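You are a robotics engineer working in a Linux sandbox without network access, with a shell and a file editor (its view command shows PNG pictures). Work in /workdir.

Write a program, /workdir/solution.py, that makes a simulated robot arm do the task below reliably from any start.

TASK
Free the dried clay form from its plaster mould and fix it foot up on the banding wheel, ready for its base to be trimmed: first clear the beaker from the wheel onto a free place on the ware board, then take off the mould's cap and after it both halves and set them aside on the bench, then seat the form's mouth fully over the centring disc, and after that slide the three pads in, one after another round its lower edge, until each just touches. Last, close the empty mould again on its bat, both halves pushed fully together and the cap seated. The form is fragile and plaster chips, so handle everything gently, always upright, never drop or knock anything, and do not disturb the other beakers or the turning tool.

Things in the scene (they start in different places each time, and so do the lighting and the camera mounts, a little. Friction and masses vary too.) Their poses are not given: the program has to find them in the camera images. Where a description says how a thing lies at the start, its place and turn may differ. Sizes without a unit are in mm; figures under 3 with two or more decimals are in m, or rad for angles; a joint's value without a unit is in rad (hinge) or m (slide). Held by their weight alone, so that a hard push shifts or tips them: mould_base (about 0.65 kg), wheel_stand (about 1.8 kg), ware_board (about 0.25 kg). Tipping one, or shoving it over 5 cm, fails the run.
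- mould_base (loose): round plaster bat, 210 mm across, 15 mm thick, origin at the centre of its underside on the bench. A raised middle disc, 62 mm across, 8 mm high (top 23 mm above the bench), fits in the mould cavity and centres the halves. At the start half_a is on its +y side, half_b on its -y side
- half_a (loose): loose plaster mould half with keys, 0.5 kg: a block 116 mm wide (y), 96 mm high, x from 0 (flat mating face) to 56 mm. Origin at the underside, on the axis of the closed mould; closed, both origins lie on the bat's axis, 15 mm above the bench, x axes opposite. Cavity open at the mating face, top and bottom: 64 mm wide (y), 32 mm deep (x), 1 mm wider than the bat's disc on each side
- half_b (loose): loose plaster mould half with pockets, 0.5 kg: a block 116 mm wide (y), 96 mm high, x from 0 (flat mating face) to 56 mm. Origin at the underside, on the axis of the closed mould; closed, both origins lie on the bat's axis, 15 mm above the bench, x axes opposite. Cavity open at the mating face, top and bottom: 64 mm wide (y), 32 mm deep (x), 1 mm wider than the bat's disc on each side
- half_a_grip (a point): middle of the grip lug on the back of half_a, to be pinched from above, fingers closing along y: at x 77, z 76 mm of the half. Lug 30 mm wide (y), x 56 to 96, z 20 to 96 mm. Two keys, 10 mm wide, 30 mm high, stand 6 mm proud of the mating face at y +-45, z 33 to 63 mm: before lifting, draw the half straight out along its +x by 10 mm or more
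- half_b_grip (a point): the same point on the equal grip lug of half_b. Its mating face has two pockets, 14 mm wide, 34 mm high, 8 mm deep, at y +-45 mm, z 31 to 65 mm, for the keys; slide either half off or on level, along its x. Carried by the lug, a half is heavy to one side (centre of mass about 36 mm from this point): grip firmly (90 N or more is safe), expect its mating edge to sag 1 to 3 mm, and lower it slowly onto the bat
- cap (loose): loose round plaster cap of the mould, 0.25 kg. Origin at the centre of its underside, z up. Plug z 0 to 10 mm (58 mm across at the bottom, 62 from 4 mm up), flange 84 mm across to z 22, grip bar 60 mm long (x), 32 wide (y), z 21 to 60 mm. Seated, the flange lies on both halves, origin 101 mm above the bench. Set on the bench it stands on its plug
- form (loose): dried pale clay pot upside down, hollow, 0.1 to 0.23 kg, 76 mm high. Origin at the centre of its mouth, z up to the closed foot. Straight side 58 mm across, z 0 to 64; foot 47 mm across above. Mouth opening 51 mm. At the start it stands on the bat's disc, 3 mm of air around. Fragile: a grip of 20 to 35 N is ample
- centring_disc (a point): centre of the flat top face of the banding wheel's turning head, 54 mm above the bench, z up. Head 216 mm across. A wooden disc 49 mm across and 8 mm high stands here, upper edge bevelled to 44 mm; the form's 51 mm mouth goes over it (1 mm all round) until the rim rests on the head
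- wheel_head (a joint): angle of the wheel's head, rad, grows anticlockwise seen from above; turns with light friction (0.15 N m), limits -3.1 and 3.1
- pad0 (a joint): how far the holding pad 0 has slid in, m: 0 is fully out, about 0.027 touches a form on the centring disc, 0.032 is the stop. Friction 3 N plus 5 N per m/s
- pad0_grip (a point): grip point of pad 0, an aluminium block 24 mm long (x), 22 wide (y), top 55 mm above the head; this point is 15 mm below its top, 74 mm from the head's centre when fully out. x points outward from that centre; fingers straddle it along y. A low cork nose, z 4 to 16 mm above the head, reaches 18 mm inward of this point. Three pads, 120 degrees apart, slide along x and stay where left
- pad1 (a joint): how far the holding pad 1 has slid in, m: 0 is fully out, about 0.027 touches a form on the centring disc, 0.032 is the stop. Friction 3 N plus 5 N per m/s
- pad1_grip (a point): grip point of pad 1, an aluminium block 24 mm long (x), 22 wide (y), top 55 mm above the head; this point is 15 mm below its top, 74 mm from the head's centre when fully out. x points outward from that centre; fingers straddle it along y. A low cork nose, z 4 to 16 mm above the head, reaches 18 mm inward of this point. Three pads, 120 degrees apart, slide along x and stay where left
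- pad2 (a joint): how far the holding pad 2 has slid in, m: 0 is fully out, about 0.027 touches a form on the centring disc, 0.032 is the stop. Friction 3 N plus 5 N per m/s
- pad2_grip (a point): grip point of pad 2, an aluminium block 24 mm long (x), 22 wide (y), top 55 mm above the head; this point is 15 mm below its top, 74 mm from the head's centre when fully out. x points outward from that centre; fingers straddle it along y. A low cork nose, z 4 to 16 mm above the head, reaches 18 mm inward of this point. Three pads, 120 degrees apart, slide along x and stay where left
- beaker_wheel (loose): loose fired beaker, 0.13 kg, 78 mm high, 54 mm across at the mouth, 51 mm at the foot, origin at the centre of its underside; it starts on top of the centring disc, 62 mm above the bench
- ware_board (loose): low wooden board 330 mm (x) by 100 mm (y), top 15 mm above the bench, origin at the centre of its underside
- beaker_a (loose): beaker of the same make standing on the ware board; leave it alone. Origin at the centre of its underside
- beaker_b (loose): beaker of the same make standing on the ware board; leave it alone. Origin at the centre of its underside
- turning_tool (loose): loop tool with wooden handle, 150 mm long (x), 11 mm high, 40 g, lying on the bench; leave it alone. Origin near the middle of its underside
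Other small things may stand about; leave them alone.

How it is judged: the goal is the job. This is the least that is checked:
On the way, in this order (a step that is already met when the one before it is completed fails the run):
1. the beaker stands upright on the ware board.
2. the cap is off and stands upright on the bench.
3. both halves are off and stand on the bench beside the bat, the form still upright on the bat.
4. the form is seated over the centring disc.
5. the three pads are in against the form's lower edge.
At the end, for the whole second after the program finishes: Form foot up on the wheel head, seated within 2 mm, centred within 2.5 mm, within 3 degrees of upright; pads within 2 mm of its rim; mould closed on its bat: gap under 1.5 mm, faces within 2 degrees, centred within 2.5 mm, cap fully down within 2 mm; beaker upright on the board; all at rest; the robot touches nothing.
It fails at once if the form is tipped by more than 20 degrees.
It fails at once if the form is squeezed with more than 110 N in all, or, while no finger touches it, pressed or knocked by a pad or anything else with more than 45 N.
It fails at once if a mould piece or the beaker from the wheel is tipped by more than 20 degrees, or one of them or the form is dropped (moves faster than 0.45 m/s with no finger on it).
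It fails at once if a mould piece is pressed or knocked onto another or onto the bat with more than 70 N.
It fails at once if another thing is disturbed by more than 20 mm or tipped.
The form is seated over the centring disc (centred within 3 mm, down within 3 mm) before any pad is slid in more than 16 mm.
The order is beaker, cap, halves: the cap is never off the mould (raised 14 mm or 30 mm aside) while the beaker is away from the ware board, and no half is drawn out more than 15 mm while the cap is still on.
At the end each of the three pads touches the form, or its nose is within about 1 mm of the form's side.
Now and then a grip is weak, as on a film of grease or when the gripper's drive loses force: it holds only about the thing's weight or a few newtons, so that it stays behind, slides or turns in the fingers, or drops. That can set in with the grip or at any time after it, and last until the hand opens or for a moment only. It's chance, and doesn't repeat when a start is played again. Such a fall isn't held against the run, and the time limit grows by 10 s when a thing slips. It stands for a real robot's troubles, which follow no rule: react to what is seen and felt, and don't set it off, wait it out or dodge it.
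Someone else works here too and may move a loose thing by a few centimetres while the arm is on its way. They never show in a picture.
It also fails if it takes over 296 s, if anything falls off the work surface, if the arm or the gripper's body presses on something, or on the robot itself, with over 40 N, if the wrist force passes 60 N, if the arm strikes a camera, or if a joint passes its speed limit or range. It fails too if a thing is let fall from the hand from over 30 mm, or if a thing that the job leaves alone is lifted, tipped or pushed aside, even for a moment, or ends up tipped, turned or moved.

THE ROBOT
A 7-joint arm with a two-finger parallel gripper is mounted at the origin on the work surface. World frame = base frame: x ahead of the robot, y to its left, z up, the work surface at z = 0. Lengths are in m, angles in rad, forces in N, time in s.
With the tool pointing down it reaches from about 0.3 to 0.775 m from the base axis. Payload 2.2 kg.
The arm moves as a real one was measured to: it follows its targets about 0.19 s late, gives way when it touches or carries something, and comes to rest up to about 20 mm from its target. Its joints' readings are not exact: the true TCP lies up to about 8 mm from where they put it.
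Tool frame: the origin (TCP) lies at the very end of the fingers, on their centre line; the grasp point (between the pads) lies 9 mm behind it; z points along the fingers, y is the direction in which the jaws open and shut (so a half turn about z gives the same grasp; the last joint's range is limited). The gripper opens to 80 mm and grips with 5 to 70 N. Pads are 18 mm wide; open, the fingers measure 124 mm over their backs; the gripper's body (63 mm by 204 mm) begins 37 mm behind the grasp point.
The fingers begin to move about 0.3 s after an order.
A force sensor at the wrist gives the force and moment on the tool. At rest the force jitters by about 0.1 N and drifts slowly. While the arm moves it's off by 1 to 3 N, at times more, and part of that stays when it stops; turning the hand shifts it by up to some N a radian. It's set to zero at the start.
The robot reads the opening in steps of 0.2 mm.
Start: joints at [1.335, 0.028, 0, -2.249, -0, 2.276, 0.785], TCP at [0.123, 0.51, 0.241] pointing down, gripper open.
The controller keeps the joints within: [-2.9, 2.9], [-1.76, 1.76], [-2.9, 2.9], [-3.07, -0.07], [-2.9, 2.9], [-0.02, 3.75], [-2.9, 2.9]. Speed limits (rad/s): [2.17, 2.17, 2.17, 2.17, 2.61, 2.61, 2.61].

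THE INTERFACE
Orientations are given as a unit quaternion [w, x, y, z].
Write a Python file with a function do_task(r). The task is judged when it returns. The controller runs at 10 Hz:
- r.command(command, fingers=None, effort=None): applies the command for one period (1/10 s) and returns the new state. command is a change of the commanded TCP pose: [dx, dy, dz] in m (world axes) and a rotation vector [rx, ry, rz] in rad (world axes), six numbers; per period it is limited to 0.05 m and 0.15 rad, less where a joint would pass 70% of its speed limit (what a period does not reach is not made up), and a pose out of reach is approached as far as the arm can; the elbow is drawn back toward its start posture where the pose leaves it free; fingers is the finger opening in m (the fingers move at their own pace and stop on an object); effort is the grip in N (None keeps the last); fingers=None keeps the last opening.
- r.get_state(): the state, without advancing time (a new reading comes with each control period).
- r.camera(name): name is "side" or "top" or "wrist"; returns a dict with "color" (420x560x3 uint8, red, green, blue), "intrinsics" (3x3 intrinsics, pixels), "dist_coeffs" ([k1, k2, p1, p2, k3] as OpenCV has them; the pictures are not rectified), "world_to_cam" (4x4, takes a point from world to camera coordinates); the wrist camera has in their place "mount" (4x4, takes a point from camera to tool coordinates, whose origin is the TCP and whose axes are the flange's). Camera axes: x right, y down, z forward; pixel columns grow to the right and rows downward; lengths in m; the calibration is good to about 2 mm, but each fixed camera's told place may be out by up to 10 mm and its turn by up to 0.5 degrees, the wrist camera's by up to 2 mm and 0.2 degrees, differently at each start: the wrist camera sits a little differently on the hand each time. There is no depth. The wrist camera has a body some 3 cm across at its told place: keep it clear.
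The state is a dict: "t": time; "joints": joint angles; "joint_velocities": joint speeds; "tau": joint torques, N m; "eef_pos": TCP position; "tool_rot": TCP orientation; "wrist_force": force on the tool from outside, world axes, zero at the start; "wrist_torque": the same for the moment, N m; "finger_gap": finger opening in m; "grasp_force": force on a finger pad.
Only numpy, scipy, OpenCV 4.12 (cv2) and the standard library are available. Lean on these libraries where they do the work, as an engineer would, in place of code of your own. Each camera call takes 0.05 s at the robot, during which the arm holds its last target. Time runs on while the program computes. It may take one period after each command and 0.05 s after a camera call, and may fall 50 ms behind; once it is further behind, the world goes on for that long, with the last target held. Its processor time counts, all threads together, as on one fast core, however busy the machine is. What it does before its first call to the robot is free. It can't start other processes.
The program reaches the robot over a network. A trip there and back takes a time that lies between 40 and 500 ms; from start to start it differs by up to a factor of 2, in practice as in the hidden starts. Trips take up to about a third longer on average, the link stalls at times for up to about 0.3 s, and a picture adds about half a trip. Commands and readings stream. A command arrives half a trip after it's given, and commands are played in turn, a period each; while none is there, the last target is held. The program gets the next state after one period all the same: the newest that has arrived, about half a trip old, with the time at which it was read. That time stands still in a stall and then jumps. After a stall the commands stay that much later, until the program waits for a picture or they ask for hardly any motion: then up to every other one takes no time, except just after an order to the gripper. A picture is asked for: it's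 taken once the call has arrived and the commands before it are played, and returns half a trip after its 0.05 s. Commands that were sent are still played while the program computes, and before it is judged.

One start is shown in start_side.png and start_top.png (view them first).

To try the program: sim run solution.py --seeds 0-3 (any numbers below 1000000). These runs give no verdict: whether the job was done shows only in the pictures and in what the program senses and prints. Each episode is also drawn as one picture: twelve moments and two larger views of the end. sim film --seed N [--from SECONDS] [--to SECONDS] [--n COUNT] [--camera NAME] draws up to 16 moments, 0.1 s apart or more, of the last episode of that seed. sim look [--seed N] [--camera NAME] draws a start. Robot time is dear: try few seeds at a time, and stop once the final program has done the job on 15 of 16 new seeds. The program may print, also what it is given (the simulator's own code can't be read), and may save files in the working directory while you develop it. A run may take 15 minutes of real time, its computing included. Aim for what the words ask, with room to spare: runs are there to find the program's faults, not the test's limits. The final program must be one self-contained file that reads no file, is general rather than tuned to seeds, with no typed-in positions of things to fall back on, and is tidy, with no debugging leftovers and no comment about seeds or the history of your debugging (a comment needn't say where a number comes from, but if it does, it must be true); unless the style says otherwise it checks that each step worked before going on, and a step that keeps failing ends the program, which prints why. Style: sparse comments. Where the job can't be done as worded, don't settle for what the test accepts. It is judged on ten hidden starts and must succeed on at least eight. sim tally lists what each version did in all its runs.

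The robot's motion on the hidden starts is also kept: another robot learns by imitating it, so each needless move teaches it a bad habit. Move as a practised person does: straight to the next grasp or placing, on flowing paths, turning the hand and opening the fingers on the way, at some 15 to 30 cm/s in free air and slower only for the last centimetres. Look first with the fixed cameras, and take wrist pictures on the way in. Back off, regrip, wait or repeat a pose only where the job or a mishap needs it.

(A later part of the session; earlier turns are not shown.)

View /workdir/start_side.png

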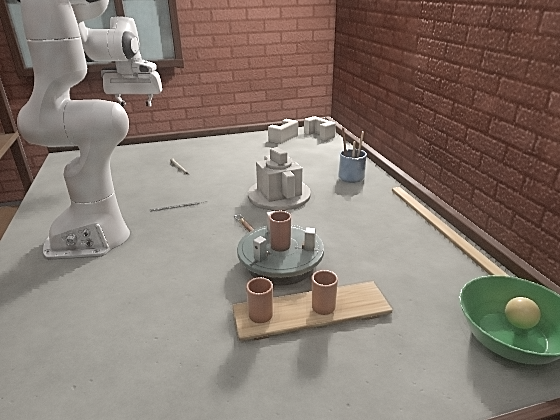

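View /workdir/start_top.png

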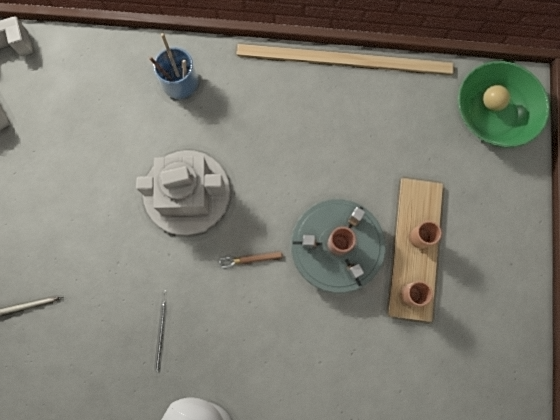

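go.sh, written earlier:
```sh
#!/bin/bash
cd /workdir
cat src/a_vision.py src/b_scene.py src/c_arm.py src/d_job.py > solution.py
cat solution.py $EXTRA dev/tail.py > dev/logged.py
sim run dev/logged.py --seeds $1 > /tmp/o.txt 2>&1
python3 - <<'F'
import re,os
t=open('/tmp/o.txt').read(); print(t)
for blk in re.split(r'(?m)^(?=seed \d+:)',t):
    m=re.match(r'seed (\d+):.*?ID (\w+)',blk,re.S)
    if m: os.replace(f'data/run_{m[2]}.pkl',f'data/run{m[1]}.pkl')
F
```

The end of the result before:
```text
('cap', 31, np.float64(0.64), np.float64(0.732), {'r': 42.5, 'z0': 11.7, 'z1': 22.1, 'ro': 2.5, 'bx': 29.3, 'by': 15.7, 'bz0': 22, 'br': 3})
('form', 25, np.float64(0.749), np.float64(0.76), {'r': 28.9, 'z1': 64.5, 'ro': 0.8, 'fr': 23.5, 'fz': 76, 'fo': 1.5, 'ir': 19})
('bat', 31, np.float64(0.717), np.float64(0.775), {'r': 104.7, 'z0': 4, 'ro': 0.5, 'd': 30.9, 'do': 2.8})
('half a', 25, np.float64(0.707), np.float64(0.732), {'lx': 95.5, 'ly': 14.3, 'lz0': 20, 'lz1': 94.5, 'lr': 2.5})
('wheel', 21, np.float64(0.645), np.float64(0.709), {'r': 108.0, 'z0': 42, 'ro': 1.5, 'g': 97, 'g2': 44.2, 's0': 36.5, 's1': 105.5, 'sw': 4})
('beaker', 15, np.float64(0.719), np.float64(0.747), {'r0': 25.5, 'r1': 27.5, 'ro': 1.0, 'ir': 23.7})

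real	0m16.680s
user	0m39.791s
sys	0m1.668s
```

```bash
cd /workdir && cat src/a_vision.py src/b_scene.py
```

```bash
cd /workdir && cat src/c_arm.py
```

```bash
cd /workdir && cat src/d_job.py
```

```bash
cd /workdir && cat dev/go.sh dev/tail.py dev/show.py dev/ed.py; ls; ls data; sim tally
```

```text
"""Unmould a clay form, fix it on the banding wheel and close the mould again.

Things are found by fitting their known shapes to picture edges, first in the top camera and then
in the wrist camera on the way in. Poses are 4x4 matrices in the frame of the arm's own readings.
"""
from collections import deque, namedtuple
from itertools import product

import cv2
import numpy as np
from scipy.ndimage import convolve1d, map_coordinates, maximum_filter
from scipy.optimize import brentq
from scipy.spatial.transform import Rotation

cv2.setNumThreads(1)
MM = 1e-3
DEG = np.pi / 180
THIRD = 2 * np.pi / 3
UP = np.array([0.0, 0.0, 1.0])


class Failure(Exception):
    """The job cannot go on."""


class Mishap(Exception):
    """A step went wrong and may be tried again."""


class Blocked(Mishap):
    """Something keeps a load from its place."""


class Slip(Mishap):
    """The grip has failed."""


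# ---------------------------------------------------------------- geometry

def pose(x=0.0, y=0.0, z=0.0, yaw=0.0):
    c, s = np.cos(yaw), np.sin(yaw)
    return np.array([[c, -s, 0, x], [s, c, 0, y], [0, 0, 1, z], [0, 0, 0, 1.0]])


def yaw_of(T):
    return np.arctan2(T[1, 0], T[0, 0])


def tilt_of(T):
    return np.arccos(min(abs(T[2, 2]), 1.0))


def wrap(angle, period=2 * np.pi):
    return (angle + period / 2) % period - period / 2


def apply(T, points):
    return points @ T[:3, :3].T + T[:3, 3]


def unit(v):
    return v / (np.linalg.norm(v, axis=-1, keepdims=True) + 1e-12)


def moved(T, twist):
    """T shifted by twist[:3] and turned about its origin by twist[3:], both in world axes."""
    out = T.copy()
    out[:3, 3] += twist[:3]
    if len(twist) > 3:
        out[:3, :3] = cv2.Rodrigues(np.array(twist[3:], float))[0] @ T[:3, :3]
    return out


def twist_to(goal, start):
    turn = Rotation.from_matrix(goal[:3, :3] @ start[:3, :3].T).as_rotvec()
    return np.r_[goal[:3, 3] - start[:3, 3], turn]


def apart(A, B):
    return np.linalg.norm(A[:2, 3] - B[:2, 3])


# ---------------------------------------------------------------- shapes, given in mm

SPACING = 3.5


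def edge_rows(core, tangent, face1, face2, rounding=0.0):
    """Edge samples, one a row: point, direction, the two face normals, rounding radius."""
    core = np.asarray(core, float) * MM
    return np.column_stack([core, *(np.broadcast_to(v, core.shape) for v in (tangent, face1, face2)),
                            np.full(len(core), rounding * MM)])


def line(a, b, face1=UP, face2=UP, rounding=0.0, spacing=SPACING):
    a, b = np.array(a, float), np.array(b, float)
    count = max(int(np.linalg.norm(b - a) / spacing), 1)
    share = (np.arange(count)[:, None] + 0.5) / count
    return edge_rows(a + share * (b - a), unit(b - a), face1, face2, rounding)


def ring(radius, z, face=UP, side=0, rounding=0.0):
    angle = np.linspace(0, 2 * np.pi, int(2 * np.pi * radius / SPACING), endpoint=False)
    out = np.column_stack([np.cos(angle), np.sin(angle), 0 * angle])
    core = out * (radius - rounding) + UP * z - face * rounding
    return edge_rows(core, np.cross(UP, out), face, out * side if side else face, rounding)


class Box:
    def __init__(self, x, y, z, rounding=0.5):
        span = np.sort(np.array([x, y, z], float))
        self.block = np.r_[span[:2].mean(1), np.ptp(span[:2], axis=1) / 2, 0, span[2, 0]] * MM
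        axes, rows = np.eye(3), []
        core = span + [rounding, -rounding]
        for k, p, q in product(range(3), (0, 1), (0, 1)):
            i, j = (k + 1) % 3, (k + 2) % 3
            base = axes[i] * core[i, p] + axes[j] * core[j, q]
            rows.append(line(base + axes[k] * core[k, 0], base + axes[k] * core[k, 1],
                             axes[i] * (2 * p - 1), axes[j] * (2 * q - 1), rounding))
        self.edges = np.vstack(rows)
        self.normals = np.vstack([axes, -axes])
        self.limits = (np.r_[span[:, 1], -span[:, 0]] - 0.5 - 0.3 * rounding) * MM

    def contour(self, eye):
        return self.edges


class Round:
    def __init__(self, radii, z, rounding=0.5):
        (r0, r1), (z0, z1) = self.radii, self.z = np.broadcast_to(radii, 2), z
        self.block = np.array([0, 0, 0, 0, max(r0, r1), z0]) * MM
        self.edges = np.vstack([ring(r0, z0, -UP, 1, rounding), ring(r1, z1, UP, 1, rounding)])
        angle = np.arange(24) * np.pi / 12
        slope = (r1 - r0) / (z1 - z0)
        sides = np.column_stack([np.cos(angle), np.sin(angle), np.full(24, -slope)])
        self.normals = np.vstack([sides, UP, -UP])
        self.limits = (np.r_[np.full(24, 0.99 * r0 - slope * z0), z1, -z0] - 0.5 - 0.3 * rounding) * MM

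    def contour(self, eye):
        (r0, r1), (z0, z1) = self.radii, self.z
        across, rows = np.hypot(*eye[:2]) / MM, [self.edges]
        reach = r0 + (r1 - r0) / (z1 - z0) * (eye[2] / MM - z0)
        if across > abs(reach) and z1 - z0 > 20:
            for angle in np.arctan2(eye[1], eye[0]) + np.array([1, -1]) * np.arccos(reach / across):
                out = np.array([np.cos(angle), np.sin(angle), 0])
                rows.append(line(out * r0 + UP * z0, out * r1 + UP * z1, unit(eye), unit(eye)))
        return np.vstack(rows)


# Where the fingertips go and where the weight acts (thing's frame), sizes in m, forces in N.
Grip = namedtuple("Grip", "x z width opening effort weight centre")


class Thing:
    """A rigid shape with its latest known pose; `turn` is the period of its symmetry, 0 if round."""

    def __init__(self, name, solids, marks=(), turn=0.0, grip=None):
        self.name, self.solids, self.marks, self.turn, self.grip = name, solids, list(marks), turn, grip
        self.pose = np.eye(4)
        self.hull = np.vstack([s.edges[::2, :3] for s in solids]) if solids else None

    def contour(self, eye):
        """World points and directions of the edges that face the eye."""
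        eye = apply(np.linalg.inv(self.pose), eye)
        rows = np.vstack([s.contour(eye) for s in self.solids] + self.marks)
        core, tangent, face1, face2, rounding = np.split(rows, [3, 6, 9, 12], axis=1)
        sight = eye - core
        seen1, seen2 = (sight * face1).sum(1) > 0, (sight * face2).sum(1) > 0
        middle, grazing = unit(face1 + face2), unit(np.cross(tangent, sight))
        grazing *= np.sign((grazing * middle).sum(1, keepdims=True))
        points = core + rounding * np.where((seen1 != seen2)[:, None], grazing, middle)
        keep = np.where(rounding[:, 0] > 2 * MM, seen1 != seen2, seen1 | seen2)  # well-rounded edges show only in outline
        return apply(self.pose, points[keep]), tangent[keep] @ self.pose[:3, :3].T

    def hides(self, eye, points):
        back = np.linalg.inv(self.pose)
        eye = apply(back, eye)
        rays, hidden = apply(back, points) - eye, np.zeros(len(points), bool)
        for solid in self.solids:
            rate = solid.normals @ rays.T
            cut = (solid.limits - solid.normals @ eye)[:, None] / np.where(rate == 0, 1e-12, rate)
            hidden |= np.where(rate < 0, cut, 0).max(0) < np.where(rate < 0, 1, np.minimum(cut, 1)).min(0)
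        return hidden


def make_beaker(name):
    return Thing(name, [Round((25.5, 27), (0, 78))], [ring(23.7, 78)],
                 grip=Grip(0.0, 0.055, 0.0535, 0.08, 25, 1.3, 0.0))


def make_half(name, keyed):
    solids, marks = [Box((33, 56), (-58, 58), (0, 96)), Box((56, 95.5), (-14.8, 14.8), (20, 96), 3)], []
    for s in (1, -1):
        solids.append(Box((0, 33), (32.3 * s, 58 * s), (0, 96)))
        if keyed:
            solids.append(Box((-6, 0), (40 * s, 50 * s), (33, 63)))
        else:
            marks.append(line((8, 33 * s, 96), (8, 58 * s, 96)))
    for solid in solids:
        x, y, z = solid.edges[:, :3].T / MM
        solid.edges = solid.edges[(abs(y) > 34) | (x < 2) | (x > 40) | (z > 95)]
    angles = np.radians(np.arange(-78.75, 80, 22.5))
    corners = 32.6 * np.column_stack([np.cos(angles), np.sin(angles), 0 * angles])
    for a, b in zip(corners, corners[1:]):
        marks.append(line(a, b, -unit(a + b), -UP))
    for corner in corners[[1, 2, 5, 6]]:
        marks.append(line(corner, corner + 95 * UP, -unit(corner), -unit(corner), spacing=7))
    return Thing(name, solids, marks, 2 * np.pi, Grip(0.075, 0.067, 0.03, 0.054, 70, 4.9, 0.041))


def make_wheel():
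    marks = [ring(96, 54), ring(45, 54)]
    for k in range(3):
        corners = apply(pose(yaw=k * THIRD), np.array([[37, 4, 54], [106, 4, 54], [106, -4, 54], [37, -4, 54]]))
        marks += [line(corners[i - 1], corners[i], spacing=2) for i in range(4)]
    return Thing("wheel", [Round(107.5, (42, 54)), Round((24.5, 22), (54, 62))], marks, THIRD)


def make_pad(name):
    """A pad whose origin lies on the wheel's axis, at bench level, while it is fully out."""
    return Thing(name, [Box((62, 86), (-11, 11), (55, 109), 1), Box((56, 62), (-10, 10), (58, 70))])


def make_fingertip_marks(gap):
    """The straight edges on the side of the fingertips that the wrist camera sees."""
    inner, marks = gap / MM / 2, []
    for s in (1, -1):
        for a, b in (((9.4, -5), (9.4, -17)), ((14.3, -5), (14.3, -17)), ((1, -3.3), (13, -3.3)),
                     ((10.5, -18.3), (14, -18.3))):
            ends = ([8.8, s * (inner + y), z] for y, z in (a, b))
            marks.append(line(*ends, [1, 0, 0], [1, 0, 0], spacing=0.7))
    return Thing("fingertips", [], marks)


def make_fingers(gap):
    inner, solids = gap / MM / 2, []
    for s in (1, -1):
        solids += [Box((-11, 11), (s * (inner - 1.5), s * (inner + 16)), (-20, 2)),
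                   Box((-13, 13), (s * (inner + 6), s * (inner + 29)), (-50, -16))]
    return Thing("fingers", solids)


# ---------------------------------------------------------------- pictures

class View:
    """One picture, rectified, with the camera's pose and the things that may hide others."""
    BINS = 8

    def __init__(self, shot, camera, blockers):
        self.shot, self.camera, self.blockers = shot, camera, blockers
        self.K = np.array(shot["intrinsics"])
        self.image = cv2.undistort(shot["color"], self.K, np.array(shot["dist_coeffs"]))
        self.size = np.array(self.image.shape[1::-1])
        smooth = cv2.GaussianBlur(self.image.astype(np.float32), (0, 0), 0.7)
        self.gx, self.gy = (cv2.Sobel(smooth, -1, *d, scale=1 / 8) for d in ((1, 0), (0, 1)))
        self.edges = cv2.Canny((self.gx * 16).astype(np.int16), (self.gy * 16).astype(np.int16), 16, 36,
                               L2gradient=True)
        self.distances = None

    def wood_only(self):
        """The same view with bare wood white and all else black, which leaves out the grain."""
        red, green, blue = cv2.split(cv2.GaussianBlur(self.shot["color"], (0, 0), 1.0).astype(np.float32))
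        wood = np.uint8((red > 1.3 * blue + 4) & (red - green < 1.6 * (green - blue)) & (red > green)) * 255
        wood = cv2.GaussianBlur(cv2.medianBlur(wood, 5), (0, 0), 1.0)
        return View({**self.shot, "color": cv2.merge([wood] * 3)}, self.camera, self.blockers)

    def local(self, points):
        return (points - self.camera[:3, 3]) @ self.camera[:3, :3]

    def pixels(self, points):
        local = self.local(points)
        return local[..., :2] / np.maximum(local[..., 2:], 0.01) * self.K[0, 0] + self.K[:2, 2]

    def inside(self, pixels, border=4):
        return ((pixels > border) & (pixels < self.size - 1 - border)).all(-1)

    def outline(self, things, clip=True, others=True):
        """Visible edge points of the things, their unit normals in the picture and their foreshortening."""
        eye = self.camera[:3, 3]
        points, tangents = map(np.vstack, zip(*(t.contour(eye) for t in things)))
        pixels = self.pixels(points)
        along = (self.pixels(points + tangents * MM) - pixels) * self.local(points)[:, 2:] / MM / self.K[0, 0]
        length = np.linalg.norm(along, axis=1)
        keep = (length > 0.25) & (self.inside(pixels) | (not clip))
        for thing in {*things, *(self.blockers if others else ())}:
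            keep[keep] = ~thing.hides(eye, points[keep])
        return points[keep], unit(along[keep, ::-1] * [1, -1]), np.minimum(length[keep], 1)

    def nearest_edges(self, pixels, normals, reach):
        """Offset along each normal to the likeliest edge, and how clear that edge is (0 to 1)."""
        limit = int(reach.max() + 1.5)
        steps = np.arange(-limit, limit + 1)
        grid = (pixels[:, None] + steps[:, None] * normals[:, None]).astype(np.float32)
        gx, gy = (cv2.remap(g, grid, None, cv2.INTER_LINEAR) for g in (self.gx, self.gy))
        nx, ny = np.float32(normals.T[:, :, None, None])
        across, along = (np.sqrt((g * g).mean(2)) for g in (gx * nx + gy * ny, gx * ny - gy * nx))
        before, peak, after = across[:, :-2], across[:, 1:-1], across[:, 2:]
        far = abs(steps[1:-1]) / reach[:, None]
        clear = peak ** 2 / (peak ** 2 + 2.0 ** 2)
        clear *= (peak >= before) & (peak > after) & (peak > 2 * along[:, 1:-1]) & (peak > 0.8) & (far < 1.2)
        best = np.arange(len(pixels)), (clear * peak ** 0.3 * np.exp(-far ** 2)).argmax(1)
        bend = np.maximum(2 * peak[best] - before[best] - after[best], 1e-6)
        return steps[1:-1][best[1]] + np.clip((after - before)[best] / bend / 2, -0.5, 0.5), clear[best]

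    def fit(self, things, spread, reaches=(6, 4, 2, 2), pivot=np.zeros(3)):
        """Move the things, as one body, onto the picture's edges; returns the share that matches.

        `spread` holds the standard deviations of the six pose errors about the pivot, in the first
        thing's frame.
        """
        axes = np.kron(np.eye(2), things[0].pose[:3, :3])
        total, prior = np.zeros(6), axes / np.maximum(spread, 1e-6) ** 2 @ axes.T
        for reach in reaches:
            points, normals, length = self.outline(things)
            if len(points) < 12:
                return 0.0
            local, frame = self.local(points), things[0].pose @ pose(*pivot)
            zoom = np.clip(0.16 / local[:, 2], 1, 3)
            offset, clear = self.nearest_edges(self.pixels(points), normals, reach * zoom)
            slope = np.column_stack([normals, -(normals * local[:, :2]).sum(1) / local[:, 2]])
            slope = slope * self.K[0, 0] / local[:, 2:] @ self.camera[:3, :3].T
            rows, step = np.hstack([slope, np.cross(points - frame[:3, 3], slope)]), np.zeros(6)
            for scale in (1.0, 0.7, 0.5, 0.4, 0.4):
                miss = (offset - rows @ step) / zoom
                weight = 0.4 * clear * length / zoom / (1 + (miss / (scale * reach)) ** 2) ** 2
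                step = np.linalg.solve(rows.T * weight @ rows + prior, rows.T @ (weight * offset) - prior @ total)
            total += step
            shift = moved(frame, step) @ np.linalg.inv(frame)
            for thing in things:
                thing.pose = shift @ thing.pose
        return float(length @ (np.sqrt(clear) * np.exp(-(miss / 1.5) ** 2)) / (length.sum() + 6))

    def fit_from(self, thing, starts, spread, reaches=(5, 3, 2, 2), pivot=np.zeros(3)):
        """The best fit from several starting poses."""
        trials = []
        for thing.pose in starts:
            trials.append((self.fit([thing], spread, reaches, pivot), thing.pose))
        score, thing.pose = max(trials, key=lambda trial: trial[0])
        return score

    def edge_distances(self):
        if self.distances is None:
            v, u = np.nonzero(self.edges)
            gx, gy = self.gx[v, u], self.gy[v, u]
            angle = np.arctan2(2 * (gx * gy).sum(1), (gx * gx - gy * gy).sum(1)) / 2
            free = np.ones((self.BINS, *self.edges.shape), np.uint8)
            for k in (0, 1):
                free[(np.floor(angle / np.pi * self.BINS).astype(int) + k) % self.BINS, v, u] = 0
            self.distances = np.array([cv2.distanceTransform(f, cv2.DIST_L2, 3) for f in free])
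        return self.distances

    def search_points(self, things):
        """An even choice of outline points and the directions of their normals."""
        points, normals, length = self.outline(things, clip=False)
        if len(points) < 30:
            points, normals, length = self.outline(things, clip=False, others=False)
        pick = np.searchsorted(np.cumsum(length), np.linspace(0, length.sum(), 130, endpoint=False))
        return points[pick], np.arctan2(normals[pick, 1], normals[pick, 0])

    def agreement(self, x, y, z, angles, tolerance):
        """Share of points (camera coordinates, a row for each pose) near an edge of the right direction."""
        scale = np.float32(self.K[0, 0]) / z
        u, v = ((a * scale + np.float32(c + 0.5)).astype(np.int32) for a, c in zip((x, y), self.K[:2, 2]))
        seen = (u >= 0) & (u < self.size[0]) & (v >= 0) & (v < self.size[1])
        bins = np.round(angles / np.pi * self.BINS).astype(np.int32) % self.BINS
        gaps = self.edge_distances().take((bins * self.size[1] + v) * self.size[0] + u, mode="clip")
        return np.where(seen, np.maximum(1 - gaps / scale / np.float32(tolerance), 0), np.float32(0.3)).mean(1)

    def candidates(self, things, span, turn, count):
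        """The best few rigid moves of the things within +-span along x and y and +-turn of yaw."""
        home, start = things[0].pose, [t.pose for t in things]

        def move(x, y, yaw):
            return moved(home, [x, y, 0, 0, 0, yaw]) @ np.linalg.inv(home)

        points = self.outline(things, clip=False, others=False)[0]
        step = max(3.5 * MM, 2 * np.median(self.local(points)[:, 2]) / self.K[0, 0], np.max(span) / 120)
        radius = np.percentile(np.linalg.norm(points[:, :2] - home[:2, 3], axis=1), 75)
        xs, ys, yaws = (np.linspace(-s, s, 2 * int(np.ceil(s / d)) + 1)
                        for s, d in zip((*np.broadcast_to(span, 2), turn), (step, step, 1.4 * step / radius)))
        shifts = np.stack(np.meshgrid(xs, ys, 0, indexing="ij"), -1).reshape(-1, 3) @ self.camera[:3, :3]
        scores = []
        for group in np.array_split(yaws, len(yaws) // 5 + 1):
            for thing, T in zip(things, start):
                thing.pose = move(0, 0, group.mean()) @ T
            points, angles = self.search_points(things)
            for yaw in group - group.mean():
                local = self.local(apply(move(0, 0, yaw), points))
                x, y, z = (a[:, None] + b for a, b in zip(np.float32(shifts.T), np.float32(local.T)))
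                scores.append(self.agreement(x, y, z, angles - yaw, 1.2 * step).reshape(len(xs), len(ys)))
        for thing, T in zip(things, start):
            thing.pose = T
        scores = np.array(scores) - 0.015 * np.hypot(xs[:, None], ys) / (np.max(span) + MM)
        peaks = np.argwhere(scores == maximum_filter(scores, 5))
        peaks = peaks[np.argsort(-scores[tuple(peaks.T)])[:count]]
        return [move(xs[i], ys[j], yaws[k]) for k, i, j in peaks]

    def likeliest(self, thing, moves, count):
        """The poses, among the given rigid moves of the thing, that best match the picture."""
        points, angles = self.search_points([thing])
        local = self.local(points @ moves[:, :3, :3].transpose(0, 2, 1) + moves[:, None, :3, 3])
        scores = self.agreement(*np.float32(local).transpose(2, 0, 1), angles, 2.5 * MM)
        return list(moves[np.argsort(-scores)[:count]] @ thing.pose)

    def find(self, things, span, turn, spread, count=3, judge=None):
        """Search round the things' poses and leave them at the best match; returns its score."""
        start = [t.pose for t in things]
        best = 0.0, start
        for shift in [np.eye(4), *self.candidates(things, span, turn, count)]:
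            for thing, T in zip(things, start):
                thing.pose = shift @ T
            score = self.fit(things, spread) * (judge() if judge else 1.0)
            score -= 0.02 * apart(things[0].pose, start[0]) / (np.max(span) + 0.01)
            if score > best[0]:
                best = score, [t.pose for t in things]
        for thing, T in zip(things, best[1]):
            thing.pose = T
        return best[0]

    def colour(self, points):
        pixels = np.clip(np.round(self.pixels(points)).astype(int), 0, self.size - 1)
        return np.median(self.image[pixels[:, 1], pixels[:, 0]], axis=0) + 1.0


# ---------------------------------------------------------------- the scene

REACH = (0.33, 0.765)
CELL = 2.5 * MM
GRID = np.stack(np.meshgrid(np.arange(0.1, 0.95, CELL), np.arange(-0.75, 0.65, CELL), indexing="ij"), -1)


def spread(xy=20.0, z=5.0, tilt=0.4, yaw=6.0):
    return np.array([xy * MM, xy * MM, z * MM, tilt * DEG, tilt * DEG, yaw * DEG])


def on_grid(view, picture, z):
    """The picture resampled on the bench grid at height z."""
    pixels = view.pixels(np.dstack([GRID, np.full(GRID.shape[:2], z)]))
    return cv2.remap(picture, pixels.astype(np.float32), None, cv2.INTER_LINEAR)


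def disc(diameter):
    return cv2.getStructuringElement(cv2.MORPH_ELLIPSE, (int(diameter / CELL) | 1,) * 2)


class Scene:
    def __init__(self):
        self.wheel = make_wheel()
        self.pads = [make_pad(f"pad {k}") for k in range(3)]
        self.beaker = make_beaker("beaker")
        self.board = Thing("ware board", [Box((-165, 165), (-50, 50), (3, 15))], turn=np.pi)
        self.ware = [make_beaker("beaker on the board") for _ in range(2)]
        self.bat = Thing("bat", [Round(104.5, (0, 15), 1), Round(30.9, (15, 23))])
        self.halves = [make_half("half a", True), make_half("half b", False)]
        self.cap = Thing("cap", [Round(30.5, (0, 10)), Round(41.8, (10, 22), 1.5),
                                 Box((-30, 30), (-16, 16), (22, 60), 3)],
                         turn=np.pi, grip=Grip(0.0, 0.034, 0.032, 0.056, 45, 2.5, 0.0))
        self.form = Thing("form", [Round(28.9, (0, 64)), Round(23.5, (60, 76))], [ring(19, 76)],
                          grip=Grip(0.0, 0.042, 0.058, 0.08, 28, 1.6, 0.0))
        self.things = [self.wheel, *self.pads, self.beaker, self.board, *self.ware, self.bat,
                       *self.halves, self.cap, self.form]
        self.clutter = np.zeros((0, 3))

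    def survey(self, view):
        """Find everything in the top picture."""
        bench = np.median(view.image.reshape(-1, 3), axis=0)
        middle, span = pose(np.mean(REACH)), (0.26, 0.6)
        flat, flat_round = spread(z=0, tilt=0), spread(z=0, tilt=0, yaw=0)

        def tint(thing, radius, z):
            colour = view.colour(apply(thing.pose, ring(radius, z)[:, :3])) / bench
            return colour / colour.mean()

        def require(score, thing):
            if score < 0.3:
                raise Failure(f"the {thing.name} is not found in the top picture")

        self.wheel.pose, self.beaker.pose = middle, middle @ pose(z=0.062)
        head = Thing("head", self.wheel.solids)
        head.pose = middle
        require(view.find([head, self.beaker], span, 0, flat_round, 8,
                          lambda: 1.0 if tint(head, 100, 54)[0] < 0.96 else 0.4), self.wheel)
        self.wheel.pose = head.pose
        for k, pad in enumerate(self.pads):
            pad.pose = head.pose @ pose(yaw=k * THIRD) @ pose(-3 * MM)
        view.blockers = [self.beaker]
        require(view.find([self.wheel, *self.pads], 0, THIRD / 2, flat), self.wheel)

        view.blockers, mould, trials = [], [self.bat, *self.halves], []
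        self.stack_mould(middle @ pose(yaw=np.pi / 2))
        for shift in view.candidates([self.bat], span, 0, 6):
            self.stack_mould(shift @ middle @ pose(yaw=np.pi / 2))
            if apart(self.bat.pose, self.wheel.pose) > 0.19 and np.ptp(tint(self.bat, 90, 15)) < 0.25:
                trials.append((view.find(mould, 5 * MM, np.pi / 2, flat, 2), self.bat.pose))
        score, best = max(trials, key=lambda trial: trial[0], default=(0.0, None))
        require(score, self.bat)
        self.stack_mould(best)
        starts = [self.cap.pose @ pose(yaw=yaw) for yaw in np.radians(np.arange(-90, 90, 6))]
        view.fit_from(self.cap, starts, spread(2, 0, 0), (2, 2))

        wood = view.wood_only()
        warm = cv2.morphologyEx(np.uint8(on_grid(wood, wood.image, 0.015)[..., 0] > 127), cv2.MORPH_CLOSE, disc(0.09))
        warm = cv2.morphologyEx(warm, cv2.MORPH_OPEN, disc(0.05))
        boxes = [cv2.minAreaRect(c) for c in cv2.findContours(warm, cv2.RETR_EXTERNAL, cv2.CHAIN_APPROX_NONE)[0]]
        require(len(boxes), self.board)
        (j, i), size, angle = min(boxes, key=lambda b: np.abs(np.sort(b[1]) * CELL - (0.1, 0.33)).sum())
        self.board.pose = pose(*GRID[int(i), int(j)], 0, np.pi / 2 * (size[0] > size[1]) - angle * DEG)
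        require(wood.find([self.board], 0.04, 0.2, flat), self.board)
        for k, beaker in enumerate(self.ware):
            def plausible():
                x, y, _ = apply(np.linalg.inv(self.board.pose), beaker.pose[:3, 3])
                return abs(x) < 0.165 and abs(y) < 0.05 and (k == 0 or apart(beaker.pose, self.ware[0].pose) > 0.05)
            beaker.pose = self.board.pose @ pose(z=0.015)
            require(view.find([beaker], np.abs(self.board.pose[:2, :2]) @ (0.15, 0.035), 0, flat_round, 8,
                              plausible), beaker)
        self.map_clutter(view, bench)

    def stack_mould(self, T):
        self.bat.pose, self.form.pose, self.cap.pose = T, T @ pose(z=0.023), T @ pose(z=0.101)
        for k, half in enumerate(self.halves):
            half.pose = T @ pose(z=0.015, yaw=k * np.pi)

    def map_clutter(self, view, bench):
        """Points on whatever else lies on the bench; broad coloured things count as tall."""
        colours = cv2.GaussianBlur(view.image, (0, 0), 1.0) / bench + 0.05
        coloured = np.ptp(colours, axis=2) > 0.25 * colours.mean(2)
        sharp = np.sqrt((view.gx ** 2 + view.gy ** 2).mean(2)) > 7
        known = np.zeros(sharp.shape, np.uint8)
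        for thing in self.things:
            cv2.fillConvexPoly(known, cv2.convexHull(np.int32(view.pixels(apply(thing.pose, thing.hull)))), 1)
        unknown = cv2.dilate(known, disc(0.025)) == 0
        busy = on_grid(view, np.uint8((coloured | sharp) & unknown) * 255, 0.0) > 100
        _, labels, stats, _ = cv2.connectedComponentsWithStats(np.uint8(busy))
        busy &= stats[labels, cv2.CC_STAT_AREA] > 10
        broad = on_grid(view, np.uint8(coloured & unknown), 0.0)
        broad = cv2.dilate(cv2.morphologyEx(broad, cv2.MORPH_OPEN, disc(0.04)), disc(0.03)) > 0
        busy = cv2.dilate(np.uint8(busy), disc(3 * CELL))[::3, ::3] > 0
        self.clutter = np.column_stack([GRID[::3, ::3][busy], np.where(broad[::3, ::3][busy], 0.17, 0.02)])
```

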